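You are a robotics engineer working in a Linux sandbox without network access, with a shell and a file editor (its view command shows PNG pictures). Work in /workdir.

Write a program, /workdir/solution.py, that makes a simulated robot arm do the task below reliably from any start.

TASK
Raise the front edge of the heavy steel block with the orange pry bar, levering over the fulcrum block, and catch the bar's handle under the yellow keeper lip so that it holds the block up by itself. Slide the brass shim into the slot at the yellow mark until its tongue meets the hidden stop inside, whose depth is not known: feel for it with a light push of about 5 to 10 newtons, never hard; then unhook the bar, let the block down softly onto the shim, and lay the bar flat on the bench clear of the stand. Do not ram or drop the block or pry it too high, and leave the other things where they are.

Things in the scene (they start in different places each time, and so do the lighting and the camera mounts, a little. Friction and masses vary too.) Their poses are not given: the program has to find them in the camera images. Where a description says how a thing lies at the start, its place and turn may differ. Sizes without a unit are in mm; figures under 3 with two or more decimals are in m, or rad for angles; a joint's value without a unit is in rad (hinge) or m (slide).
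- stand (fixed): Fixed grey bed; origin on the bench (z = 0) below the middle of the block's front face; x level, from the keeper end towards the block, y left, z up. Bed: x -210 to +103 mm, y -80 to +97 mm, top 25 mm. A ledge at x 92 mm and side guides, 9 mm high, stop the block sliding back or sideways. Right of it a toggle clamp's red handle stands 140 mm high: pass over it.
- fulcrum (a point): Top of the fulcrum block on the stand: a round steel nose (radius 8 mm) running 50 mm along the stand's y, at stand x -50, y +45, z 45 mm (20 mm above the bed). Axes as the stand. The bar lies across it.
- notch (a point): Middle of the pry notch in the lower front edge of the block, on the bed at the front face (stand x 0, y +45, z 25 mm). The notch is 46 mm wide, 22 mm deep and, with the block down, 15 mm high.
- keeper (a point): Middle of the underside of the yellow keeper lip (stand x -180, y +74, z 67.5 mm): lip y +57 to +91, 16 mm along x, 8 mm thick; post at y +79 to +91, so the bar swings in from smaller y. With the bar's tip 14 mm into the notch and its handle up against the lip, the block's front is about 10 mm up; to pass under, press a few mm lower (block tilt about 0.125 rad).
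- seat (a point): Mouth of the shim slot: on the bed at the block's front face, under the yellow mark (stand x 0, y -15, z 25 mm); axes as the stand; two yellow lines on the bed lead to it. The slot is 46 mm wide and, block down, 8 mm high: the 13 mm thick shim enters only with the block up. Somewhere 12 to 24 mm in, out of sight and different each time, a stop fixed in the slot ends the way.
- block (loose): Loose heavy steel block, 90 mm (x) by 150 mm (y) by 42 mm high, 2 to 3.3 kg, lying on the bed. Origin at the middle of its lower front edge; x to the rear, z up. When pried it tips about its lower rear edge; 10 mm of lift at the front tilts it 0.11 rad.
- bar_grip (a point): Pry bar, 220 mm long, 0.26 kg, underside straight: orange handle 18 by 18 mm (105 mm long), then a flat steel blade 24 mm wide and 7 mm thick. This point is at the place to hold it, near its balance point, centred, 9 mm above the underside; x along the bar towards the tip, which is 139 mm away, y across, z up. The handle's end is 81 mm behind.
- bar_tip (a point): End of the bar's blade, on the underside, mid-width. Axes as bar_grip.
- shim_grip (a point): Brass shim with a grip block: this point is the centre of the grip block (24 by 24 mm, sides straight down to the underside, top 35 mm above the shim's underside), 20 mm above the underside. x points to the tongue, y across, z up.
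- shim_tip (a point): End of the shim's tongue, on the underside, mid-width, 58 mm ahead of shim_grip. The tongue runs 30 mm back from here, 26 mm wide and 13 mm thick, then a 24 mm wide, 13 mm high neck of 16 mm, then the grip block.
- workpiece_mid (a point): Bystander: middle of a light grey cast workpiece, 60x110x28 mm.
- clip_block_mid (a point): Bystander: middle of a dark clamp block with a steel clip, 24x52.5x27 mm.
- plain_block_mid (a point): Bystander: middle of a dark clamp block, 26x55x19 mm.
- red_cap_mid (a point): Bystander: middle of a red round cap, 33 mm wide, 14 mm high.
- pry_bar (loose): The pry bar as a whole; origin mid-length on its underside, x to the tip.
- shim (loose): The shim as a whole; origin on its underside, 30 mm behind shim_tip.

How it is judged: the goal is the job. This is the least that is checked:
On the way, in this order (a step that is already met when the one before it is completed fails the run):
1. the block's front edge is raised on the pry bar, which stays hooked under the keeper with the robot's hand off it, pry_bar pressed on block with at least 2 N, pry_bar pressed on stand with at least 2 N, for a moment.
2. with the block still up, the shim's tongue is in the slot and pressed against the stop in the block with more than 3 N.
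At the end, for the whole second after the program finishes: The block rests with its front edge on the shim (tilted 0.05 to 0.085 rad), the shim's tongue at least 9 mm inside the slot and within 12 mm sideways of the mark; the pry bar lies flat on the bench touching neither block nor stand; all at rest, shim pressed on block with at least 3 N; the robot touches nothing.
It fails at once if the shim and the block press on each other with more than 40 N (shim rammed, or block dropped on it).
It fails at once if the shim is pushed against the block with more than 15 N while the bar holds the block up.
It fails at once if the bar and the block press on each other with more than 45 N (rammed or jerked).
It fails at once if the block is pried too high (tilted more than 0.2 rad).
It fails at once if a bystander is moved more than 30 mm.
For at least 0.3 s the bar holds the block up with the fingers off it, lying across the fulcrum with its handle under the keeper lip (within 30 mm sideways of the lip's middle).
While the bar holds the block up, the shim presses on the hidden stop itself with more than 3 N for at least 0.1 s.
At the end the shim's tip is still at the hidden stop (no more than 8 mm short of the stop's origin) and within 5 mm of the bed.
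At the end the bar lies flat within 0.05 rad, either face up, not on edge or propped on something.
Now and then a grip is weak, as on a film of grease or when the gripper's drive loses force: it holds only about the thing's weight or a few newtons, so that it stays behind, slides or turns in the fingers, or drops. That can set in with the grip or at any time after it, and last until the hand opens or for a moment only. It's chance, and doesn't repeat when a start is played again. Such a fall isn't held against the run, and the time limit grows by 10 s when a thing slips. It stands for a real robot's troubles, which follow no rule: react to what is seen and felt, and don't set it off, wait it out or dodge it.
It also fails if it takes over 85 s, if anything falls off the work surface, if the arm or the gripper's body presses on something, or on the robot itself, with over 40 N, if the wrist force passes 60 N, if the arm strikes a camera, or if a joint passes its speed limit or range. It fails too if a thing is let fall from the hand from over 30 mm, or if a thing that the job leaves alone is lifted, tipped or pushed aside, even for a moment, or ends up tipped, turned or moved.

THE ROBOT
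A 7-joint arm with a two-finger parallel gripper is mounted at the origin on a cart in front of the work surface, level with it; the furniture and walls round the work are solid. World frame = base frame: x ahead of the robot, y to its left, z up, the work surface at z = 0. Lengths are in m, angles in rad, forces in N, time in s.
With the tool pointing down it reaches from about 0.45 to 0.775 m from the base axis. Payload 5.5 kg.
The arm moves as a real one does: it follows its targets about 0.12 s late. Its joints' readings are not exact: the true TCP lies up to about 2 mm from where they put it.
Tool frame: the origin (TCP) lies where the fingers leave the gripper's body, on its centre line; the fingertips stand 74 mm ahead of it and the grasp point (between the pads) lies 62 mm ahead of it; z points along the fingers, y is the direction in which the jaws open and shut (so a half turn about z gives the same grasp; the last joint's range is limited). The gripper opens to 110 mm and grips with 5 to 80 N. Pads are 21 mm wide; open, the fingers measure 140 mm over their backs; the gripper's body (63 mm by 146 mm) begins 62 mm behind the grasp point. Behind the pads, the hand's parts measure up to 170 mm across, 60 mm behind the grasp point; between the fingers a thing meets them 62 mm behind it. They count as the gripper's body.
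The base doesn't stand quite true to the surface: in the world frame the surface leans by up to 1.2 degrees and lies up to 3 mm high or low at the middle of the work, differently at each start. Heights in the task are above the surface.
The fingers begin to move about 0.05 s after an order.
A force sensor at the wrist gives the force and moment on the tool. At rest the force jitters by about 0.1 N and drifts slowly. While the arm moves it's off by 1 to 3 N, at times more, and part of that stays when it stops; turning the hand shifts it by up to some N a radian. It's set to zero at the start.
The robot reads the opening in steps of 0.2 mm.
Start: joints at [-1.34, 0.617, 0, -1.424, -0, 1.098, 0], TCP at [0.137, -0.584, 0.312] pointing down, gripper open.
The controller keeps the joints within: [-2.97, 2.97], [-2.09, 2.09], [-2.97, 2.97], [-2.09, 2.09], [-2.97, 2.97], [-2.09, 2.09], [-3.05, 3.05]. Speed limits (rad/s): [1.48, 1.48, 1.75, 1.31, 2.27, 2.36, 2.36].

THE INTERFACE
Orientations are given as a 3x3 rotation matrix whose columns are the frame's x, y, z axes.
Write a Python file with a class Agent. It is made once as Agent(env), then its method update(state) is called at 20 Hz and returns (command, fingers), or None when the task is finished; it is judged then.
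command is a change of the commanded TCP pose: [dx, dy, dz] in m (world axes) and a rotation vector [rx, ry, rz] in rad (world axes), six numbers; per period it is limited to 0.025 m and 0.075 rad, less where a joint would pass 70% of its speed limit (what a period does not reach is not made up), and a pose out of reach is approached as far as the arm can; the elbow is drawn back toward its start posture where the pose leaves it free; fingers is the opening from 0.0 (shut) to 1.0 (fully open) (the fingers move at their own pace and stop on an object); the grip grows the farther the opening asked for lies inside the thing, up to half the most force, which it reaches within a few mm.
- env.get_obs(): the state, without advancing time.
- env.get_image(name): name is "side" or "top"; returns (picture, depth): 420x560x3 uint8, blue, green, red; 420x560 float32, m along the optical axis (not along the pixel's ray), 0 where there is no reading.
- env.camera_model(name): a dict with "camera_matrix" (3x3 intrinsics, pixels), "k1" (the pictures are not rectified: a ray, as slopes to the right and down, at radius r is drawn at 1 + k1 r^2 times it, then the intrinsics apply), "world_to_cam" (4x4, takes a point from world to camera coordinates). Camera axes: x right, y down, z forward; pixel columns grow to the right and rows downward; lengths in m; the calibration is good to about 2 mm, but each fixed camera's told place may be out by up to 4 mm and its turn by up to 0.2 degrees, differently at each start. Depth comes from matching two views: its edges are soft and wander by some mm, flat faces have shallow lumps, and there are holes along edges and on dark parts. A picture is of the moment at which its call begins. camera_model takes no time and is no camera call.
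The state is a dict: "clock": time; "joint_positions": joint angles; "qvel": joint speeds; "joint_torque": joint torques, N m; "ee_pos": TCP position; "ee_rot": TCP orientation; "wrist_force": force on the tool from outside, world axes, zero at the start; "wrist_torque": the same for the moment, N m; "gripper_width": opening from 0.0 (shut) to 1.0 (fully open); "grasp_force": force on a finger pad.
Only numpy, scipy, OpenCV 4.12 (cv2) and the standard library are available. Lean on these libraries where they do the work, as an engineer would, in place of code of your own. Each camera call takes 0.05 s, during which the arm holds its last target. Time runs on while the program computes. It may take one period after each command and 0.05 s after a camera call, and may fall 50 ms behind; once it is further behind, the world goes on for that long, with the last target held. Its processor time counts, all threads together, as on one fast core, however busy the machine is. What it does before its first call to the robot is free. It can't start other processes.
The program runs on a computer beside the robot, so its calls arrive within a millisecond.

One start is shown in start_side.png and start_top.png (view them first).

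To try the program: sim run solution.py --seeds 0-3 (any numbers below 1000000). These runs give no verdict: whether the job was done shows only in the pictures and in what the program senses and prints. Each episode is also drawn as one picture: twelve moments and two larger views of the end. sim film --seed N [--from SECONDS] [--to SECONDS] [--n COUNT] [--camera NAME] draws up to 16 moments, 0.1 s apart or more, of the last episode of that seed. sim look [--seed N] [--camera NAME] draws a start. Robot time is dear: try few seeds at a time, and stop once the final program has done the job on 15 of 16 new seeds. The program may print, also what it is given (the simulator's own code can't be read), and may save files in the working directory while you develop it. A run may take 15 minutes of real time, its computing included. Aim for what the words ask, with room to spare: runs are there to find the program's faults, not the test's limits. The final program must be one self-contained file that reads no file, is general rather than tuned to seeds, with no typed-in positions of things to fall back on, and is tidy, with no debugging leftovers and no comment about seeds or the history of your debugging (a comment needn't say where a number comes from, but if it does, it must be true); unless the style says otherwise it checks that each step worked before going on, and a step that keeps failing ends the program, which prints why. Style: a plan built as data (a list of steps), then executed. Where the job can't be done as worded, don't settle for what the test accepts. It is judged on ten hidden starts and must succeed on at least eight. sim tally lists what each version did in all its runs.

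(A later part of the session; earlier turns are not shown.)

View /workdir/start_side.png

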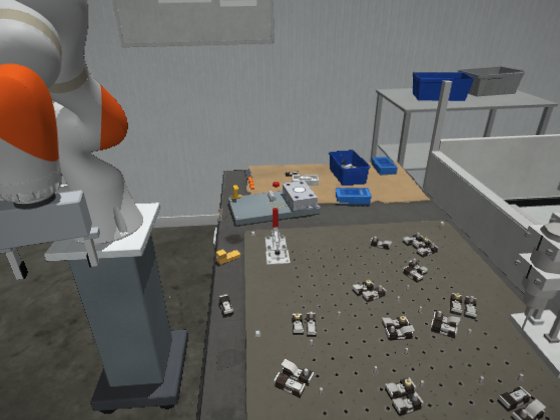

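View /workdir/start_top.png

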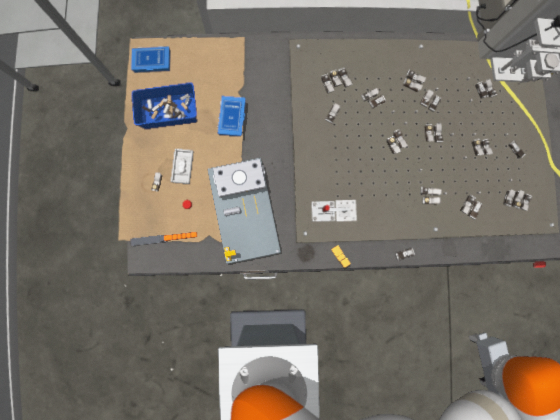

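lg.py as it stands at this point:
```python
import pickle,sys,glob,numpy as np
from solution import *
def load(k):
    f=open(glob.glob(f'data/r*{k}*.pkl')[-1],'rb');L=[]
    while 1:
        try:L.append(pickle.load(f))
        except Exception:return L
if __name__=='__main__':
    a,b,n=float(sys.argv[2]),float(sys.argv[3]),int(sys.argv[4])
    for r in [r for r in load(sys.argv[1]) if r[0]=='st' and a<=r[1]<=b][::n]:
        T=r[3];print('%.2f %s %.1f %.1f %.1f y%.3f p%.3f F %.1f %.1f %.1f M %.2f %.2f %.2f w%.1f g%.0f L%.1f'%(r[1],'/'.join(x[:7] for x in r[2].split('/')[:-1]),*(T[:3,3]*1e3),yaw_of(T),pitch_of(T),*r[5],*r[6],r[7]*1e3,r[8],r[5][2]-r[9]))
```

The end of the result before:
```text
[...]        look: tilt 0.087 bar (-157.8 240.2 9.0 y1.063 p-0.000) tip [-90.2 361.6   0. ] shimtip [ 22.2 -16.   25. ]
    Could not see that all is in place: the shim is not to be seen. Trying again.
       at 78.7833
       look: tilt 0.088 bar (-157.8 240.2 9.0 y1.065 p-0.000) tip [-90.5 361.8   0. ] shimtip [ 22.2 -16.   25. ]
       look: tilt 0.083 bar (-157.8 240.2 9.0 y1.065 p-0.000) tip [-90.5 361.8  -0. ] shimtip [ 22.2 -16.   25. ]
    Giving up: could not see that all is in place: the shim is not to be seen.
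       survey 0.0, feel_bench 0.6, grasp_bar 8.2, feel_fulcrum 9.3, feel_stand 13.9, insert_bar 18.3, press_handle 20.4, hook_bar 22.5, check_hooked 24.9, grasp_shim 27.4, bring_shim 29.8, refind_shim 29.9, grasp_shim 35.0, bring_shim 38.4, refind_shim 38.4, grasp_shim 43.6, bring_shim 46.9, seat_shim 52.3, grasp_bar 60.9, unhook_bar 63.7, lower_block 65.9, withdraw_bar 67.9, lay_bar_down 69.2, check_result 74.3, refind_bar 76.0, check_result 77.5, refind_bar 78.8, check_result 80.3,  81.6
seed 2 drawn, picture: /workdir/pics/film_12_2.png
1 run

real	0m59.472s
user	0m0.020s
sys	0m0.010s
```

```bash
cd /workdir; k=04849; python3 lg.py $k 20.5 25 2; echo; python3 lg.py $k 29.2 30.4 1; echo; python3 lg.py $k 38.1 38.7 1; echo; python3 lg.py $k 46.6 47.1 1; echo; python3 lg.py $k 51.9 58 6; python3 lg.py $k 58 61 1;  python3 lg.py $k 63.2 69.5 2; python3 lg.py $k 73.6 74.3 1
```

View /workdir/pics/film_12_2.png

```text
20.53 press_h -113.1 40.3 79.6 y0.037 p0.295 F 0.1 0.0 -2.8 M -0.03 -0.56 0.01 w17.8 g40 L-2.5
20.63 press_h -113.2 40.3 79.4 y0.037 p0.292 F -0.1 0.3 -2.4 M -0.05 -0.56 0.01 w17.8 g40 L-2.2
20.73 press_h -113.4 40.3 79.0 y0.036 p0.287 F -0.1 0.1 -2.7 M -0.02 -0.55 0.01 w17.8 g40 L-2.4
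20.83 press_h -113.7 40.3 78.3 y0.036 p0.277 F -0.3 0.0 -2.4 M -0.03 -0.54 0.01 w17.8 g40 L-2.2
20.93 press_h -114.1 40.4 77.2 y0.036 p0.265 F 0.3 0.1 -2.2 M -0.04 -0.49 -0.00 w17.8 g40 L-1.9
21.03 press_h -114.6 40.3 76.0 y0.036 p0.249 F 0.3 0.7 -2.4 M -0.04 -0.48 -0.01 w17.8 g40 L-2.1
21.13 press_h -115.3 40.3 74.6 y0.036 p0.230 F 0.6 -0.2 -2.3 M -0.05 -0.37 0.00 w17.8 g40 L-2.1
21.23 press_h -115.8 40.3 73.3 y0.036 p0.209 F -0.1 0.6 2.6 M -0.11 0.06 0.01 w17.8 g40 L2.8
21.33 press_h -116.4 40.3 71.8 y0.035 p0.187 F 0.1 -0.1 4.0 M -0.20 0.13 0.00 w17.8 g40 L4.3
21.43 press_h -117.1 40.3 70.2 y0.035 p0.164 F 0.1 -1.3 4.1 M -0.31 0.20 -0.01 w17.8 g40 L4.3
21.53 press_h -117.7 40.3 68.6 y0.035 p0.140 F -0.1 -1.0 4.6 M -0.29 0.19 -0.03 w17.8 g40 L4.9
21.63 press_h -118.2 40.3 67.0 y0.035 p0.116 F -0.8 -1.0 5.4 M -0.29 0.24 -0.06 w17.8 g40 L5.6
21.73 press_h -118.7 40.3 65.4 y0.035 p0.094 F -0.8 -1.1 6.7 M -0.31 0.28 -0.09 w17.8 g40 L6.9
21.83 press_h -119.1 40.3 64.0 y0.035 p0.073 F -0.6 -1.9 8.5 M -0.31 0.43 -0.12 w17.8 g40 L8.8
21.93 press_h -119.5 40.3 62.7 y0.035 p0.054 F -1.2 -1.8 9.6 M -0.32 0.49 -0.13 w17.8 g40 L9.8
22.03 press_h -119.8 40.3 61.6 y0.035 p0.037 F -1.4 -1.8 10.0 M -0.36 0.51 -0.13 w17.8 g40 L10.3
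22.13 press_h -120.0 40.3 60.7 y0.035 p0.024 F -1.8 -1.7 10.7 M -0.39 0.51 -0.14 w17.8 g40 L10.9
22.23 press_h -120.2 40.3 60.0 y0.035 p0.014 F -1.8 -1.8 10.2 M -0.40 0.51 -0.15 w17.8 g40 L10.5
22.33 press_h/wait -120.2 40.3 59.6 y0.035 p0.008 F -1.6 -1.7 10.4 M -0.41 0.49 -0.14 w17.8 g40 L10.6
22.43 press_h/wait -120.2 40.3 59.4 y0.035 p0.006 F -1.4 -1.7 10.3 M -0.33 0.39 -0.13 w17.8 g40 L10.6
22.53 hook_ba/swing_h/move -120.2 40.3 59.4 y0.035 p0.005 F -1.5 -1.9 10.2 M -0.39 0.42 -0.14 w17.8 g40 L10.5
22.63 hook_ba/swing_h/move -120.2 40.3 59.4 y0.035 p0.005 F -1.6 -2.1 10.4 M -0.45 0.45 -0.13 w17.8 g40 L10.6
22.73 hook_ba/swing_h/move -120.3 40.6 59.3 y0.032 p0.005 F -1.8 -3.6 10.1 M -0.73 0.45 -0.08 w17.8 g40 L10.4
22.83 hook_ba/swing_h/move -120.2 41.5 59.3 y0.025 p0.005 F -2.4 -3.4 9.5 M -0.73 0.48 -0.07 w17.8 g40 L9.8
22.93 hook_ba/swing_h/move -120.2 42.9 59.3 y0.014 p0.005 F -2.0 -4.1 9.6 M -0.79 0.49 -0.10 w17.8 g40 L9.9
23.03 hook_ba/swing_h/move -120.1 44.8 59.4 y-0.001 p0.005 F -2.0 -4.1 9.5 M -0.84 0.47 -0.13 w17.8 g40 L9.8
23.13 hook_ba/swing_h/move -120.0 47.0 59.4 y-0.017 p0.005 F -1.9 -4.4 9.8 M -0.87 0.43 -0.16 w17.8 g40 L10.1
23.23 hook_ba/swing_h/move -119.9 49.5 59.4 y-0.036 p0.005 F -0.5 -4.2 9.1 M -0.91 0.36 -0.18 w17.8 g40 L9.3
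23.33 hook_ba/swing_h/move -119.8 51.9 59.4 y-0.054 p0.005 F -0.3 -4.2 8.8 M -0.96 0.32 -0.23 w17.8 g40 L9.0
23.43 hook_ba/swing_h/move -119.7 54.2 59.5 y-0.072 p0.005 F 0.1 -4.7 8.3 M -1.00 0.26 -0.26 w17.8 g40 L8.5
23.53 hook_ba/swing_h/move -119.6 56.2 59.5 y-0.087 p0.005 F 0.4 -4.7 8.0 M -1.01 0.21 -0.26 w17.8 g40 L8.2
23.63 hook_ba/swing_h/move -119.5 57.8 59.5 y-0.098 p0.005 F 0.4 -4.7 7.8 M -1.04 0.18 -0.27 w17.8 g40 L8.1
23.73 hook_ba/swing_h/move -119.5 58.8 59.5 y-0.106 p0.005 F 0.8 -4.7 7.8 M -1.05 0.16 -0.28 w17.8 g40 L8.1
23.83 hook_ba/swing_h/wait -119.4 59.3 59.5 y-0.110 p0.005 F 0.4 -4.9 7.9 M -1.03 0.17 -0.27 w17.8 g40 L8.2
23.93 hook_ba/ease_ha -119.4 59.3 59.5 y-0.110 p0.005 F 0.4 -5.2 7.7 M -1.07 0.14 -0.26 w17.8 g40 L7.9
24.03 hook_ba/ease_ha -119.4 59.3 59.5 y-0.111 p0.005 F 0.5 -4.9 7.6 M -1.05 0.12 -0.26 w17.8 g40 L7.8
24.13 hook_ba/ease_ha -119.4 59.3 59.7 y-0.111 p0.007 F 0.9 -4.8 7.7 M -1.01 0.12 -0.25 w17.8 g40 L8.0
24.23 hook_ba/ease_ha -119.3 59.4 60.0 y-0.111 p0.012 F 0.9 -4.5 7.5 M -0.98 0.14 -0.23 w17.8 g40 L7.7
24.33 hook_ba/ease_ha -119.3 59.4 60.3 y-0.111 p0.017 F 0.5 -4.3 7.2 M -0.88 0.16 -0.19 w17.8 g40 L7.5
24.43 hook_ba/ease_ha -119.2 59.4 60.7 y-0.110 p0.022 F 0.6 -4.1 6.8 M -0.85 0.16 -0.17 w17.8 g40 L7.0
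24.53 hook_ba/ease_ha -119.1 59.4 61.0 y-0.110 p0.027 F 0.9 -3.7 3.8 M -0.78 0.10 -0.15 w17.8 g40 L4.1
24.63 hook_ba/release/wait -119.1 59.4 61.2 y-0.110 p0.031 F 3.3 -3.2 -10.0 M -0.71 -0.61 -0.13 w17.8 g40 L-9.7
24.73 hook_ba/release/wait -119.2 59.6 61.1 y-0.110 p0.030 F -0.1 -0.3 -0.2 M -0.02 -0.03 -0.00 w23.3 g0 L0.0
24.83 hook_ba/release/wait -119.3 59.7 61.0 y-0.110 p0.029 F -0.1 -0.2 0.1 M -0.02 -0.04 -0.01 w26.6 g0 L0.3
24.93 check_h/travel/move -119.2 59.7 61.0 y-0.110 p0.029 F -0.1 -0.2 0.2 M -0.02 -0.04 0.00 w26.9 g0 L0.4

29.23 grasp_s/grasp/wait -210.8 -355.1 18.0 y-0.142 p0.000 F -0.1 -0.2 0.4 M -0.03 0.01 -0.00 w39.9 g0 L0.6
29.28 grasp_s/grasp/wait -210.7 -355.1 18.0 y-0.142 p-0.000 F -0.0 -0.2 0.1 M -0.02 0.02 0.00 w39.9 g0 L-0.1
29.33 grasp_s/grasp/wait -210.8 -355.1 18.0 y-0.142 p-0.000 F -0.1 -0.2 0.2 M -0.01 0.02 -0.01 w39.9 g0 L0.0
29.38 grasp_s/grasp/wait -210.7 -355.1 18.0 y-0.142 p-0.000 F -0.2 -0.4 0.1 M -0.02 0.00 0.01 w38.1 g0 L-0.1
29.43 grasp_s/grasp/wait -210.8 -355.1 18.0 y-0.142 p-0.000 F -0.2 -0.1 0.1 M -0.03 0.01 -0.01 w35.4 g0 L-0.1
29.48 grasp_s/grasp/wait -210.8 -355.1 18.0 y-0.142 p-0.000 F -0.2 -0.3 0.2 M -0.01 0.00 0.01 w32.6 g0 L0.0
29.53 grasp_s/grasp/wait -210.8 -355.1 18.0 y-0.142 p-0.000 F -0.1 -0.2 0.2 M -0.02 0.01 0.00 w29.7 g0 L-0.0
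29.58 grasp_s/grasp/wait -210.8 -355.0 18.0 y-0.142 p0.000 F -0.2 0.0 0.2 M 0.01 0.01 0.01 w26.6 g0 L0.0
29.63 grasp_s/grasp/wait -210.8 -355.0 18.0 y-0.142 p0.000 F -0.0 -0.0 0.7 M -0.00 -0.01 0.01 w23.8 g37 L0.5
29.68 grasp_s/grasp/wait -210.8 -355.0 18.0 y-0.142 p-0.000 F -0.1 0.0 0.1 M 0.01 0.02 -0.01 w23.8 g40 L-0.1
29.73 grasp_s/grasp/wait -210.7 -355.0 18.0 y-0.142 p-0.000 F -0.2 0.0 0.2 M 0.01 0.02 -0.01 w23.8 g40 L0.0
29.78 grasp_s/grasp/wait -210.7 -355.0 18.0 y-0.142 p-0.000 F -0.1 0.1 0.3 M 0.00 0.01 -0.01 w23.8 g40 L0.1
29.83 bring_s/carry/move -210.8 -355.0 18.0 y-0.142 p0.000 F -0.1 -0.3 0.1 M -0.04 0.04 -0.00 w23.8 g17 L-0.1
29.88 refind_/let_go/wait -210.8 -355.1 18.0 y-0.142 p0.000 F -0.0 -0.5 -0.7 M -0.07 0.00 -0.01 w23.8 g5 L-0.9
29.93 refind_/let_go/wait -210.8 -355.0 18.3 y-0.142 p0.000 F -0.4 -0.5 -0.8 M -0.01 0.02 0.02 w23.8 g5 L-1.0
29.98 refind_/let_go/wait -210.8 -355.0 18.7 y-0.142 p0.000 F -0.1 -0.3 -0.2 M -0.00 0.01 -0.01 w23.8 g4 L-0.4
30.03 refind_/let_go/wait -210.8 -355.0 18.9 y-0.142 p0.000 F -0.2 -0.1 -0.2 M 0.00 -0.01 0.00 w23.8 g4 L-0.4
30.08 refind_/let_go/wait -210.8 -355.0 18.9 y-0.142 p0.000 F -0.3 -0.1 -0.3 M -0.00 -0.00 -0.00 w23.8 g4 L-0.5
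30.13 refind_/let_go/wait -210.8 -355.0 19.0 y-0.142 p0.000 F 0.0 -0.2 -0.3 M -0.01 -0.00 0.01 w23.8 g4 L-0.5
30.18 refind_/let_go/put_at_/set_dow/move -210.8 -355.0 19.0 y-0.142 p0.000 F 0.0 0.1 -0.3 M -0.03 -0.01 -0.01 w23.8 g4 L-0.5
30.23 refind_/let_go/put_at_/set_dow/move -210.8 -355.0 19.0 y-0.142 p0.000 F -0.1 -0.2 -0.6 M -0.05 -0.01 0.01 w23.8 g4 L-0.8
30.28 refind_/let_go/put_at_/set_dow/move -210.8 -355.0 19.3 y-0.142 p0.000 F 0.1 -0.4 -1.3 M -0.08 0.00 -0.01 w23.8 g4 L-1.5
30.33 refind_/let_go/put_at_/set_dow/move -210.8 -355.0 20.5 y-0.142 p0.000 F -0.4 -0.5 -1.1 M -0.11 0.01 -0.01 w23.8 g4 L-1.3
30.38 refind_/let_go/put_at_/set_dow/move -210.8 -355.0 22.7 y-0.142 p0.000 F -0.1 -0.6 -1.6 M -0.06 0.02 -0.01 w23.8 g4 L-1.8

38.13 grasp_s/grasp/wait -210.2 -358.9 18.0 y-0.074 p0.000 F -0.1 0.3 0.5 M 0.05 0.06 -0.00 w26.6 g0 L0.2
38.18 grasp_s/grasp/wait -210.2 -358.9 18.0 y-0.074 p0.000 F 0.1 0.3 1.2 M 0.06 0.03 0.00 w23.8 g35 L0.9
38.23 grasp_s/grasp/wait -210.2 -358.9 18.0 y-0.074 p0.000 F -0.1 -0.1 0.4 M 0.01 0.03 -0.00 w23.8 g40 L0.1
38.28 grasp_s/grasp/wait -210.2 -358.9 18.0 y-0.074 p0.000 F -0.1 0.1 0.4 M 0.01 0.02 -0.01 w23.8 g40 L0.2
38.33 grasp_s/grasp/wait -210.2 -358.9 18.0 y-0.074 p0.000 F 0.2 -0.4 0.0 M -0.06 -0.01 -0.00 w23.8 g40 L-0.3
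38.38 bring_s/carry/move -210.2 -358.9 18.0 y-0.074 p0.000 F 0.0 0.0 0.4 M -0.02 0.02 -0.00 w23.8 g9 L0.1
38.43 refind_/let_go/wait -210.2 -358.9 18.0 y-0.074 p0.000 F 0.4 -0.4 -0.7 M -0.07 -0.01 -0.02 w23.8 g7 L-1.0
38.48 refind_/let_go/wait -210.2 -358.9 18.3 y-0.074 p0.000 F 0.1 0.0 -1.0 M -0.02 0.01 -0.00 w23.8 g7 L-1.3
38.53 refind_/let_go/wait -210.2 -358.9 18.7 y-0.074 p0.000 F 0.0 0.2 -0.5 M -0.00 0.00 0.01 w23.8 g7 L-0.8
38.58 refind_/let_go/wait -210.2 -358.9 18.9 y-0.074 p0.000 F 0.1 0.2 -0.3 M -0.01 -0.01 0.01 w23.8 g7 L-0.6
38.63 refind_/let_go/wait -210.2 -358.9 18.9 y-0.074 p0.000 F 0.1 0.2 -0.5 M -0.02 0.01 0.00 w23.8 g7 L-0.8
38.68 refind_/let_go/wait -210.2 -358.9 19.0 y-0.074 p0.000 F -0.0 0.2 -0.7 M -0.01 -0.01 -0.01 w23.8 g7 L-1.0

46.63 grasp_s/grasp/wait -209.6 -361.1 18.0 y-0.051 p-0.000 F 0.0 -0.1 -0.0 M -0.03 0.02 0.01 w29.7 g0 L0.1
46.68 grasp_s/grasp/wait -209.6 -361.1 18.0 y-0.051 p0.000 F 0.0 0.3 0.1 M -0.00 0.04 -0.01 w26.6 g0 L0.2
46.73 grasp_s/grasp/wait -209.6 -361.1 18.0 y-0.051 p0.000 F 0.1 0.3 0.6 M -0.00 -0.02 -0.00 w23.8 g37 L0.7
46.78 grasp_s/grasp/wait -209.6 -361.1 18.0 y-0.051 p0.000 F -0.1 0.4 0.1 M 0.02 0.02 -0.00 w23.8 g40 L0.2
46.83 grasp_s/grasp/wait -209.6 -361.1 18.0 y-0.051 p0.000 F -0.1 0.3 0.2 M 0.01 0.01 -0.01 w23.8 g40 L0.3
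46.88 grasp_s/grasp/wait -209.6 -361.1 18.0 y-0.051 p0.000 F -0.1 0.3 0.1 M 0.00 0.02 -0.00 w23.8 g40 L0.2
46.93 bring_s/carry/move -209.6 -361.1 18.0 y-0.051 p0.000 F 0.2 0.3 0.2 M 0.01 0.02 -0.01 w23.8 g40 L0.3
46.98 bring_s/carry/move -209.6 -361.1 18.0 y-0.051 p0.000 F 0.2 -0.0 -1.4 M -0.05 -0.01 -0.02 w23.8 g40 L-1.3
47.03 bring_s/carry/move -209.6 -361.1 18.4 y-0.051 p0.000 F 0.3 0.1 -2.6 M -0.03 0.03 0.01 w23.8 g40 L-2.5
47.08 bring_s/carry/move -209.7 -361.0 19.7 y-0.051 p0.000 F 0.1 0.1 -3.1 M -0.03 0.02 0.01 w23.8 g40 L-3.0

51.93 bring_s/touch -72.1 -16.0 44.0 y-0.000 p0.000 F -0.0 0.2 -1.4 M -0.03 0.02 -0.01 w23.8 g40 L-1.3
52.23 bring_s/touch -72.1 -16.0 41.9 y0.000 p0.000 F -3.5 0.3 14.6 M -0.10 0.62 -0.01 w23.8 g40 L14.7
52.53 seat_sh/wait -72.1 -16.0 42.9 y-0.000 p0.000 F 0.2 0.0 -1.3 M -0.03 0.03 -0.00 w23.8 g40 L-1.2
52.83 seat_sh/move -71.4 -16.0 43.0 y-0.000 p0.000 F -0.5 -0.3 -1.5 M -0.04 0.05 0.01 w23.8 g40 L-1.4
53.13 seat_sh/move -66.7 -16.0 43.0 y-0.000 p0.000 F -0.0 0.3 -1.1 M -0.04 0.03 0.01 w23.8 g40 L-1.0
53.43 seat_sh/move -59.5 -16.0 43.0 y-0.000 p0.000 F 0.0 0.2 -1.9 M -0.03 0.03 -0.01 w23.8 g40 L-1.8
53.73 seat_sh/move -53.4 -16.0 43.0 y-0.000 p0.000 F 0.5 0.3 -1.4 M -0.03 0.03 0.00 w23.8 g40 L-1.3
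54.03 seat_sh/wait -51.1 -16.0 43.0 y-0.000 p0.000 F -0.2 0.2 -1.4 M -0.03 0.03 0.02 w23.8 g40 L-1.3
54.33 seat_sh/touch/wait -51.1 -16.0 43.0 y-0.000 p0.000 F -0.3 -0.1 -1.4 M -0.02 0.02 0.00 w23.8 g40 L-1.3
54.63 seat_sh/touch -50.6 -16.0 43.0 y-0.000 p0.000 F 0.1 0.2 -1.3 M -0.03 0.02 0.00 w23.8 g40 L-1.2
54.93 seat_sh/touch -49.5 -16.0 43.0 y-0.000 p0.000 F -0.6 -0.0 -1.3 M -0.02 0.03 0.01 w23.8 g40 L-1.2
55.23 seat_sh/touch -48.5 -16.0 43.0 y-0.000 p0.000 F -0.3 -0.1 -1.4 M -0.02 0.03 0.01 w23.8 g40 L-1.3
55.53 seat_sh/touch -47.4 -16.0 43.0 y-0.000 p0.000 F -0.0 0.0 -1.4 M -0.02 0.03 -0.00 w23.8 g40 L-1.3
55.83 seat_sh/touch -46.4 -16.0 43.0 y-0.000 p0.000 F 0.1 0.3 -1.2 M -0.04 0.03 0.01 w23.8 g40 L-1.1
56.13 seat_sh/touch -45.3 -16.0 43.0 y-0.000 p0.000 F -0.2 -0.0 -1.2 M -0.02 0.02 0.00 w23.8 g40 L-1.1
56.43 seat_sh/touch -44.3 -16.0 43.0 y-0.000 p0.000 F -0.1 0.3 -1.8 M -0.04 0.02 -0.01 w23.8 g40 L-1.7
56.73 seat_sh/touch -43.2 -16.0 43.0 y-0.000 p0.000 F -0.2 0.1 -1.3 M -0.03 0.02 -0.00 w23.8 g40 L-1.2
57.03 seat_sh/touch -42.2 -16.0 43.0 y-0.000 p0.000 F -0.0 0.3 -1.5 M -0.05 0.02 -0.01 w23.8 g40 L-1.4
57.33 seat_sh/touch -41.1 -16.0 43.0 y-0.000 p0.000 F 0.1 -0.1 -1.5 M -0.03 0.02 0.01 w23.8 g40 L-1.4
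57.63 seat_sh/touch -40.1 -16.0 43.0 y-0.000 p0.000 F -0.2 0.2 -1.5 M -0.04 0.03 0.00 w23.8 g40 L-1.4
57.93 seat_sh/touch -39.0 -16.0 43.0 y-0.000 p0.000 F -0.2 -0.1 -1.4 M -0.04 0.03 0.01 w23.8 g40 L-1.3
58.03 seat_sh/touch -38.7 -16.0 43.0 y-0.000 p0.000 F -0.4 0.1 -1.4 M -0.04 0.03 0.00 w23.8 g40 L-1.4
58.08 seat_sh/touch -38.5 -16.0 43.0 y-0.000 p0.000 F -0.3 0.3 -1.6 M -0.03 0.03 0.02 w23.8 g40 L-1.6
58.13 seat_sh/touch -38.3 -16.0 43.0 y-0.000 p0.000 F -0.4 0.5 -1.5 M -0.03 0.03 0.01 w23.8 g40 L-1.4
58.18 seat_sh/touch -38.2 -16.0 43.0 y-0.000 p0.000 F -0.3 0.2 -1.6 M -0.04 0.03 0.00 w23.8 g40 L-1.5
58.23 seat_sh/touch -38.0 -16.0 43.0 y-0.000 p0.000 F -0.2 0.2 -1.5 M -0.03 0.03 0.00 w23.8 g40 L-1.4
58.28 seat_sh/touch -37.8 -16.0 43.0 y-0.000 p0.000 F -0.5 0.1 -1.6 M -0.04 0.02 0.01 w23.8 g40 L-1.5
58.33 seat_sh/touch -37.6 -16.0 43.0 y-0.000 p0.000 F -0.3 0.2 -1.5 M -0.02 0.03 0.03 w23.8 g40 L-1.4
58.38 seat_sh/touch -37.4 -16.0 43.0 y-0.000 p0.000 F -0.2 0.2 -1.3 M -0.04 0.02 -0.00 w23.8 g40 L-1.2
58.43 seat_sh/touch -37.3 -16.0 43.0 y-0.000 p0.000 F -0.2 -0.1 -1.5 M -0.03 0.02 -0.00 w23.8 g40 L-1.4
58.48 seat_sh/touch -37.1 -16.0 43.0 y-0.000 p0.000 F -0.4 -0.0 -1.7 M -0.03 0.04 -0.01 w23.8 g40 L-1.6
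58.53 seat_sh/touch -36.9 -16.0 43.0 y-0.000 p0.000 F -0.3 0.0 -1.3 M -0.03 0.03 -0.02 w23.8 g40 L-1.2
58.58 seat_sh/touch -36.8 -16.0 43.0 y-0.000 p0.000 F -0.1 0.3 -1.5 M -0.03 0.02 0.01 w23.8 g40 L-1.4
58.63 seat_sh/touch -36.6 -16.0 43.0 y-0.000 p0.000 F -0.2 0.2 -1.3 M -0.04 0.03 -0.02 w23.8 g40 L-1.2
58.68 seat_sh/touch -36.4 -16.0 43.0 y-0.000 p0.000 F -0.5 0.3 -1.3 M -0.02 0.09 -0.00 w23.8 g40 L-1.2
58.73 seat_sh/touch -36.3 -16.0 43.0 y-0.000 p0.000 F -2.3 0.2 -1.2 M -0.01 0.36 -0.00 w23.8 g40 L-1.1
58.78 seat_sh/touch -36.3 -16.0 43.0 y-0.000 p0.001 F -2.8 0.2 -0.9 M -0.03 0.52 0.01 w23.8 g40 L-0.8
58.83 seat_sh -36.4 -16.0 43.0 y-0.000 p0.000 F -0.3 0.3 -1.5 M -0.05 0.05 0.00 w23.8 g40 L-1.4
58.88 seat_sh -36.5 -16.0 43.0 y-0.000 p0.000 F -0.6 0.2 -1.6 M -0.04 0.04 -0.01 w23.8 g40 L-1.5
58.93 seat_sh -36.5 -16.0 43.0 y-0.000 p0.000 F -0.2 0.3 -1.6 M -0.04 0.03 0.00 w23.8 g40 L-1.5
58.98 seat_sh -36.4 -16.0 43.0 y-0.000 p0.000 F -0.4 0.4 -1.6 M -0.04 0.09 -0.00 w23.8 g40 L-1.5
59.03 seat_sh -36.3 -16.0 43.0 y-0.000 p0.000 F -1.1 0.3 -1.3 M -0.02 0.25 -0.00 w23.8 g40 L-1.2
59.08 seat_sh -36.3 -16.0 43.0 y-0.000 p0.000 F -2.0 0.3 -1.2 M -0.02 0.36 0.02 w23.8 g40 L-1.1
59.13 seat_sh -36.3 -16.0 43.0 y-0.000 p0.001 F -2.7 0.4 -1.1 M -0.02 0.50 0.00 w23.8 g40 L-1.0
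59.18 seat_sh -36.2 -16.0 42.9 y-0.000 p0.001 F -3.2 0.5 -1.1 M -0.02 0.60 0.01 w23.8 g40 L-1.0
59.23 seat_sh -36.2 -16.0 42.9 y-0.000 p0.001 F -3.8 0.4 -0.8 M -0.03 0.69 -0.01 w23.8 g40 L-0.7
59.28 seat_sh -36.2 -16.0 42.9 y-0.000 p0.001 F -4.2 0.4 -0.8 M -0.03 0.77 0.01 w23.8 g40 L-0.7
59.33 seat_sh -36.2 -16.0 42.9 y-0.000 p0.001 F -4.7 0.3 -0.4 M -0.03 0.85 0.01 w23.8 g40 L-0.3
59.38 seat_sh -36.1 -16.0 42.9 y-0.000 p0.001 F -4.9 0.1 -0.4 M -0.02 0.91 0.00 w23.8 g40 L-0.3
59.43 seat_sh -36.1 -16.0 42.9 y-0.000 p0.001 F -5.2 0.2 -0.5 M -0.02 0.94 0.00 w23.8 g40 L-0.5
59.48 seat_sh -36.1 -16.0 42.9 y-0.000 p0.001 F -4.4 0.3 -0.5 M -0.02 0.83 0.01 w23.8 g40 L-0.4
59.53 seat_sh -36.0 -16.0 42.9 y-0.000 p0.001 F -4.6 0.3 -0.5 M -0.02 0.84 0.01 w23.8 g40 L-0.4
59.58 seat_sh -36.0 -16.0 42.9 y-0.000 p0.001 F -4.5 0.1 -0.5 M -0.02 0.86 -0.01 w23.8 g40 L-0.4
59.63 seat_sh -35.9 -16.0 42.9 y-0.000 p0.001 F -4.5 0.2 -0.7 M -0.03 0.86 0.00 w23.8 g40 L-0.6
59.68 seat_sh -35.9 -16.0 42.9 y-0.000 p0.001 F -4.6 0.1 -0.7 M -0.02 0.87 -0.02 w23.8 g40 L-0.6
59.73 seat_sh -35.9 -16.0 42.9 y-0.000 p0.001 F -4.9 0.1 -0.6 M -0.03 0.91 -0.02 w23.8 g40 L-0.5
59.78 seat_sh -35.9 -16.0 42.9 y-0.000 p0.001 F -4.9 0.1 -0.5 M -0.03 0.94 0.00 w23.8 g40 L-0.4
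59.83 seat_sh -35.8 -16.0 42.9 y-0.000 p0.001 F -5.5 0.2 -0.4 M -0.03 0.98 -0.00 w23.8 g40 L-0.3
59.88 seat_sh -35.8 -16.0 42.9 y-0.000 p0.001 F -5.5 0.2 -0.2 M -0.04 1.01 -0.01 w23.8 g40 L-0.2
59.93 seat_sh -35.8 -16.0 42.9 y-0.000 p0.001 F -5.6 0.1 -0.1 M -0.04 1.05 0.01 w23.8 g40 L-0.0
59.98 seat_sh -35.8 -16.0 42.9 y-0.000 p0.001 F -5.7 0.0 -0.1 M -0.06 1.07 -0.01 w23.8 g40 L0.0
60.03 seat_sh -35.8 -16.0 42.9 y-0.000 p0.001 F -5.8 0.0 -0.2 M -0.04 1.10 -0.01 w23.8 g40 L-0.1
60.08 seat_sh -35.8 -16.0 42.9 y-0.000 p0.002 F -6.0 0.1 -0.1 M -0.06 1.11 -0.00 w23.8 g40 L-0.0
60.13 seat_sh -35.7 -16.0 42.9 y-0.000 p0.002 F -6.2 0.1 -0.1 M -0.05 1.14 -0.00 w23.8 g40 L0.0
60.18 seat_sh -35.7 -16.0 42.9 y-0.000 p0.002 F -6.2 0.1 0.1 M -0.05 1.17 0.01 w23.8 g40 L0.2
60.23 seat_sh -35.7 -16.0 42.9 y-0.000 p0.002 F -6.5 0.1 0.1 M -0.04 1.18 -0.02 w23.8 g40 L0.2
60.28 seat_sh/move -35.7 -16.0 42.9 y-0.000 p0.002 F -6.7 -0.0 -0.0 M -0.04 1.21 -0.00 w23.8 g40 L0.1
60.33 seat_sh/move -35.7 -16.0 42.9 y-0.000 p0.002 F -6.7 0.0 -0.0 M -0.05 1.22 0.01 w23.8 g40 L0.1
60.38 seat_sh/move -35.7 -16.0 42.8 y-0.000 p0.001 F -5.6 0.0 -0.1 M -0.04 1.06 0.00 w23.8 g40 L-0.0
60.43 seat_sh/move -35.8 -16.0 42.7 y-0.000 p0.001 F -3.9 -0.1 -0.2 M -0.05 0.74 0.01 w23.8 g40 L-0.1
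60.48 seat_sh/wait -35.9 -16.0 42.4 y-0.000 p0.001 F -2.4 0.2 -1.0 M -0.04 0.43 0.02 w23.8 g40 L-0.9
60.53 seat_sh/wait -35.9 -16.0 42.3 y-0.000 p0.001 F -1.8 0.2 -1.3 M -0.02 0.29 -0.01 w23.8 g40 L-1.2
60.58 seat_sh/wait -35.9 -16.0 42.2 y-0.000 p0.000 F -1.3 0.0 -1.3 M -0.05 0.25 0.00 w23.8 g40 L-1.2
60.63 seat_sh/release/wait -35.9 -16.0 42.2 y-0.000 p0.000 F -1.1 0.1 -1.2 M -0.04 0.24 -0.00 w23.8 g40 L-1.1
60.68 seat_sh/release/wait -35.9 -16.0 42.2 y-0.000 p0.000 F -1.1 0.1 -1.2 M -0.04 0.23 -0.00 w23.8 g40 L-1.1
60.73 seat_sh/release/wait -35.8 -16.0 42.2 y-0.000 p0.000 F -0.0 0.2 -0.1 M -0.03 0.01 0.01 w29.1 g0 L0.0
60.78 seat_sh/release/wait -35.8 -16.0 42.3 y-0.000 p0.000 F -0.1 -0.1 -0.2 M -0.04 0.01 -0.00 w31.7 g0 L-0.1
60.83 seat_sh/release/wait -35.8 -16.0 42.3 y-0.000 p-0.000 F -0.0 0.3 0.0 M -0.02 0.02 0.01 w32.6 g0 L0.1
60.88 seat_sh/release/wait -35.8 -16.0 42.3 y-0.000 p-0.000 F -0.1 0.2 0.0 M -0.04 0.00 0.02 w32.8 g0 L0.1
60.93 grasp_b/grasp/travel/move -35.8 -16.0 42.3 y-0.000 p-0.000 F 0.1 0.1 0.0 M -0.04 0.01 0.02 w33.0 g0 L0.1
60.98 grasp_b/grasp/travel/move -35.8 -16.0 42.3 y-0.000 p0.000 F -0.1 0.2 -0.9 M -0.05 0.01 0.00 w33.0 g0 L-0.8
63.23 grasp_b/grasp/wait -121.8 59.9 61.1 y-0.110 p0.029 F 0.1 0.2 0.1 M -0.03 -0.03 0.00 w29.5 g0 L0.2
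63.33 grasp_b/grasp/wait -121.8 60.0 61.1 y-0.110 p0.029 F 0.3 0.3 0.1 M -0.03 -0.04 0.01 w23.6 g0 L0.1
63.43 grasp_b/grasp/wait -121.8 59.9 61.1 y-0.110 p0.029 F -0.4 1.4 0.2 M 0.30 0.04 -0.06 w17.8 g33 L0.3
63.53 grasp_b/grasp/wait -121.8 59.9 61.1 y-0.110 p0.029 F -0.0 -0.1 0.2 M -0.12 -0.00 -0.02 w17.8 g40 L0.2
63.63 grasp_b/grasp/wait -121.8 59.9 61.1 y-0.110 p0.029 F -0.2 0.1 0.3 M -0.12 0.01 -0.04 w17.8 g40 L0.4
63.73 unhook_/press_h -121.8 59.9 61.1 y-0.110 p0.029 F -0.2 -0.2 0.3 M -0.10 0.02 -0.03 w17.8 g40 L0.3
63.83 unhook_/press_h -121.8 59.9 61.1 y-0.110 p0.029 F -0.1 -0.1 1.3 M -0.11 0.05 -0.04 w17.8 g40 L1.3
63.93 unhook_/press_h -121.8 60.0 61.0 y-0.110 p0.027 F -1.5 -0.0 8.8 M -0.09 0.44 -0.02 w17.8 g40 L8.9
64.03 unhook_/press_h -121.9 59.9 60.7 y-0.110 p0.022 F -1.8 -0.3 9.9 M -0.11 0.56 -0.06 w17.8 g40 L10.0
64.13 unhook_/press_h -122.0 59.9 60.3 y-0.110 p0.016 F -2.8 -0.0 10.1 M -0.11 0.66 -0.08 w17.8 g40 L10.2
64.23 unhook_/press_h -122.1 59.9 59.9 y-0.110 p0.010 F -2.8 -0.2 10.1 M -0.10 0.64 -0.09 w17.8 g40 L10.2
64.33 unhook_/press_h/wait -122.1 59.9 59.6 y-0.110 p0.006 F -1.9 -0.1 10.0 M -0.13 0.50 -0.07 w17.8 g40 L10.1
64.43 unhook_/press_h/wait -122.1 59.9 59.6 y-0.110 p0.005 F -1.9 -0.2 10.2 M -0.09 0.51 -0.07 w17.8 g40 L10.3
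64.53 unhook_/swing_h/move -122.1 59.9 59.6 y-0.110 p0.005 F -1.9 -0.2 10.3 M -0.10 0.55 -0.08 w17.8 g40 L10.4
64.63 unhook_/swing_h/move -122.1 59.8 59.5 y-0.109 p0.005 F -2.1 1.2 10.2 M 0.12 0.57 -0.06 w17.8 g40 L10.3
64.73 unhook_/swing_h/move -122.1 59.4 59.6 y-0.104 p0.005 F -1.9 2.6 9.9 M 0.41 0.52 -0.04 w17.8 g40 L10.0
64.83 unhook_/swing_h/move -122.2 58.2 59.5 y-0.096 p0.005 F -1.9 3.2 9.6 M 0.54 0.56 0.01 w17.8 g40 L9.7
64.93 unhook_/swing_h/move -122.3 56.6 59.5 y-0.083 p0.005 F -2.9 3.6 9.5 M 0.66 0.62 0.10 w17.8 g40 L9.6
65.03 unhook_/swing_h/move -122.4 54.6 59.5 y-0.068 p0.005 F -3.2 4.3 9.4 M 0.76 0.65 0.17 w17.8 g40 L9.5
65.13 unhook_/swing_h/move -122.5 52.3 59.5 y-0.051 p0.005 F -3.3 4.2 8.9 M 0.86 0.61 0.23 w17.8 g40 L8.9
65.23 unhook_/swing_h/move -122.5 49.8 59.5 y-0.033 p0.005 F -2.6 5.1 9.0 M 0.91 0.56 0.27 w17.8 g40 L9.0
65.33 unhook_/swing_h/move -122.6 47.4 59.5 y-0.015 p0.005 F -2.3 5.4 8.7 M 0.96 0.48 0.30 w17.8 g40 L8.8
65.43 unhook_/swing_h/move -122.6 45.2 59.5 y0.002 p0.005 F -1.5 4.9 8.7 M 0.99 0.38 0.32 w17.8 g40 L8.8
65.53 unhook_/swing_h/move -122.6 43.3 59.5 y0.015 p0.005 F -1.1 5.2 8.3 M 1.01 0.29 0.33 w17.8 g40 L8.4
65.63 unhook_/swing_h/move -122.7 41.9 59.6 y0.026 p0.005 F -0.4 5.4 8.1 M 1.02 0.24 0.35 w17.8 g40 L8.2
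65.73 unhook_/swing_h/wait -122.7 41.0 59.6 y0.033 p0.005 F 0.2 5.3 8.2 M 1.03 0.21 0.35 w17.8 g40 L8.3
65.83 unhook_/swing_h/wait -122.7 40.7 59.6 y0.035 p0.004 F -0.2 5.6 7.9 M 1.07 0.19 0.35 w17.8 g40 L8.0
65.93 lower_b/ease_ha -122.7 40.7 59.6 y0.036 p0.004 F -0.2 5.4 7.8 M 1.02 0.18 0.33 w17.8 g40 L7.9
66.03 lower_b/ease_ha -122.7 40.6 59.6 y0.036 p0.006 F -0.2 5.4 7.3 M 1.01 0.19 0.34 w17.8 g40 L7.4
66.13 lower_b/ease_ha -122.6 40.6 59.9 y0.036 p0.009 F -0.3 5.1 7.2 M 0.93 0.20 0.35 w17.8 g40 L7.3
66.23 lower_b/ease_ha -122.6 40.5 60.2 y0.036 p0.014 F -0.2 4.4 7.0 M 0.83 0.21 0.33 w17.8 g40 L7.1
66.33 lower_b/ease_ha -122.5 40.6 60.6 y0.036 p0.019 F -0.1 4.6 7.1 M 0.87 0.20 0.32 w17.8 g40 L7.2
66.43 lower_b/ease_ha -122.4 40.6 61.0 y0.036 p0.024 F -0.1 3.9 6.9 M 0.87 0.18 0.30 w17.8 g40 L7.0
66.53 lower_b/ease_ha -122.3 40.6 61.3 y0.036 p0.029 F 0.2 4.6 6.9 M 0.90 0.17 0.29 w17.8 g40 L6.9
66.63 lower_b/ease_ha -122.3 40.6 61.7 y0.036 p0.034 F 0.3 4.9 6.7 M 0.89 0.16 0.29 w17.8 g40 L6.8
66.73 lower_b/ease_ha -122.2 40.6 62.1 y0.036 p0.039 F 0.2 4.6 6.7 M 0.89 0.15 0.28 w17.8 g40 L6.7
66.83 lower_b/ease_ha -122.1 40.6 62.4 y0.036 p0.044 F 0.1 4.8 6.7 M 0.85 0.16 0.30 w17.8 g40 L6.8
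66.93 lower_b/ease_ha -122.0 40.6 62.8 y0.036 p0.049 F 0.0 4.6 6.4 M 0.86 0.13 0.29 w17.8 g40 L6.5
67.03 lower_b/ease_ha -121.9 40.6 63.1 y0.036 p0.054 F 0.4 4.7 6.4 M 0.87 0.11 0.28 w17.8 g40 L6.5
67.13 lower_b/ease_ha -121.8 40.5 63.5 y0.036 p0.059 F 0.7 4.5 6.0 M 0.89 0.11 0.27 w17.8 g40 L6.1
67.23 lower_b/ease_ha -121.7 40.6 63.9 y0.036 p0.064 F 0.7 4.6 5.8 M 0.90 0.07 0.28 w17.8 g40 L5.9
67.33 lower_b/ease_ha -121.6 40.6 64.2 y0.036 p0.069 F 1.2 4.6 5.3 M 0.91 0.06 0.27 w17.8 g40 L5.4
67.43 lower_b/ease_ha -121.5 40.5 64.6 y0.036 p0.074 F 0.9 4.6 4.7 M 0.86 0.01 0.28 w17.8 g40 L4.8
67.53 lower_b/ease_ha -121.4 40.5 64.9 y0.036 p0.079 F 0.9 4.2 4.1 M 0.84 -0.03 0.27 w17.8 g40 L4.2
67.63 lower_b/ease_ha -121.3 40.5 65.3 y0.036 p0.084 F 1.0 3.9 4.0 M 0.84 -0.03 0.28 w17.8 g40 L4.1
67.73 lower_b/ease_ha -121.2 40.5 65.6 y0.036 p0.089 F 1.1 3.9 3.0 M 0.79 -0.04 0.26 w17.8 g40 L3.1
67.83 lower_b/ease_ha -121.2 40.5 65.9 y0.036 p0.094 F 1.1 3.9 1.0 M 0.73 -0.15 0.24 w17.8 g40 L1.0
67.93 withdra/move -121.1 40.4 66.2 y0.036 p0.099 F 0.8 2.5 -0.7 M 0.41 -0.12 0.16 w17.8 g40 L-0.7
68.03 withdra/move -121.2 40.4 66.2 y0.036 p0.098 F 1.0 2.9 -0.6 M 0.51 -0.31 0.17 w17.8 g40 L-0.5
68.13 withdra/move -121.1 40.3 66.7 y0.035 p0.105 F -0.5 0.1 -2.9 M -0.02 -0.15 -0.00 w17.8 g40 L-2.8
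68.23 withdra/move -120.6 40.2 68.2 y0.035 p0.124 F 0.7 -0.3 -2.5 M -0.04 -0.20 0.01 w17.8 g40 L-2.5
68.33 withdra/move -119.8 40.2 70.3 y0.035 p0.150 F 0.3 -0.4 -3.0 M -0.02 -0.26 -0.01 w17.8 g40 L-3.0
68.43 withdra/move -119.0 40.2 72.7 y0.036 p0.178 F 0.2 -0.4 -3.3 M -0.03 -0.32 0.01 w17.8 g40 L-3.2
68.53 withdra/move -118.4 40.2 74.6 y0.036 p0.201 F 0.8 -0.1 -3.0 M -0.03 -0.40 -0.00 w17.8 g40 L-2.9
68.63 withdra/move -119.3 40.2 76.1 y0.036 p0.215 F 0.9 0.8 -2.5 M -0.04 -0.45 -0.01 w17.8 g40 L-2.5
68.73 withdra/move -122.1 40.2 77.1 y0.036 p0.219 F 0.5 0.3 -2.7 M -0.04 -0.45 -0.00 w17.8 g40 L-2.6
68.83 withdra/move -126.3 40.2 78.2 y0.036 p0.220 F 0.5 0.7 -2.7 M -0.03 -0.41 -0.00 w17.8 g40 L-2.7
68.93 withdra/move -130.9 40.2 79.4 y0.036 p0.220 F -0.2 0.5 -2.4 M -0.02 -0.40 -0.00 w17.8 g40 L-2.3
69.03 withdra/move -135.3 40.2 80.5 y0.036 p0.220 F 0.3 -0.1 -2.3 M -0.02 -0.38 0.01 w17.8 g40 L-2.3
69.13 withdra/move -138.7 40.2 81.3 y0.036 p0.220 F -0.2 0.5 -2.4 M -0.04 -0.37 0.00 w17.8 g40 L-2.3
69.23 lay_bar/carry_b/carry/move -140.5 40.2 81.8 y0.036 p0.220 F -0.0 0.3 -2.9 M -0.02 -0.38 0.00 w17.8 g40 L-2.8
69.33 lay_bar/carry_b/carry/move -141.0 40.2 82.7 y0.036 p0.211 F 0.6 0.2 -3.1 M -0.03 -0.43 -0.00 w17.8 g40 L-3.0
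69.43 lay_bar/carry_b/carry/move -141.0 40.2 86.0 y0.036 p0.175 F 0.9 1.6 -4.0 M -0.04 -0.34 0.00 w17.8 g40 L-4.0
73.63 lay_bar/set_dow/touch -157.6 243.5 16.5 y1.073 p0.000 F -0.3 0.1 -2.3 M -0.06 0.00 0.00 w17.8 g40 L-2.3
73.68 lay_bar/set_dow/touch -157.6 243.5 16.0 y1.073 p0.000 F -0.5 0.3 -2.6 M -0.04 0.03 -0.00 w17.8 g40 L-2.5
73.73 lay_bar/set_dow/touch -157.6 243.5 15.5 y1.073 p0.000 F -0.2 -0.2 -2.5 M -0.04 0.02 -0.01 w17.8 g40 L-2.5
73.78 lay_bar/set_dow/touch -157.6 243.5 15.0 y1.072 p0.000 F -0.1 0.2 -2.4 M -0.05 0.01 0.00 w17.8 g40 L-2.3
73.83 lay_bar/set_dow/touch -157.6 243.5 14.5 y1.073 p0.000 F -0.4 -0.0 -2.2 M -0.03 0.02 -0.00 w17.8 g40 L-2.1
73.88 lay_bar/set_dow/touch -157.6 243.5 14.0 y1.073 p0.000 F -0.2 -0.1 -1.9 M -0.02 0.01 -0.01 w17.8 g40 L-1.8
73.93 lay_bar/set_dow/touch -157.6 243.5 13.5 y1.073 p0.000 F -0.6 -1.3 6.1 M -0.12 -0.06 -0.00 w17.8 g40 L6.2
73.98 lay_bar/set_dow/touch -157.6 243.5 13.4 y1.072 p0.000 F -6.5 -4.2 28.8 M -0.57 1.39 0.01 w17.8 g40 L28.9
74.03 lay_bar/set_dow/release/wait -157.6 243.5 13.8 y1.073 p0.000 F -0.8 0.2 -1.0 M 0.02 0.03 0.01 w17.8 g40 L-0.9
74.08 lay_bar/set_dow/release/wait -157.6 243.6 14.1 y1.073 p-0.000 F -0.1 0.1 -1.6 M -0.04 0.01 -0.02 w17.8 g40 L-1.5
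74.13 lay_bar/set_dow/release/wait -157.5 243.6 14.1 y1.073 p-0.000 F -0.0 0.2 0.6 M -0.02 0.01 0.01 w23.3 g0 L0.6
74.18 lay_bar/set_dow/release/wait -157.5 243.6 14.0 y1.073 p-0.000 F -0.2 0.2 0.4 M -0.04 0.02 0.00 w25.6 g0 L0.5
74.23 lay_bar/set_dow/release/wait -157.5 243.6 14.0 y1.073 p-0.000 F -0.1 0.2 0.5 M -0.03 0.02 0.01 w26.6 g0 L0.5
74.28 lay_bar/set_dow/release/wait -157.5 243.6 14.0 y1.073 p-0.000 F -0.1 0.3 0.3 M -0.01 0.01 0.00 w26.9 g0 L0.4
```

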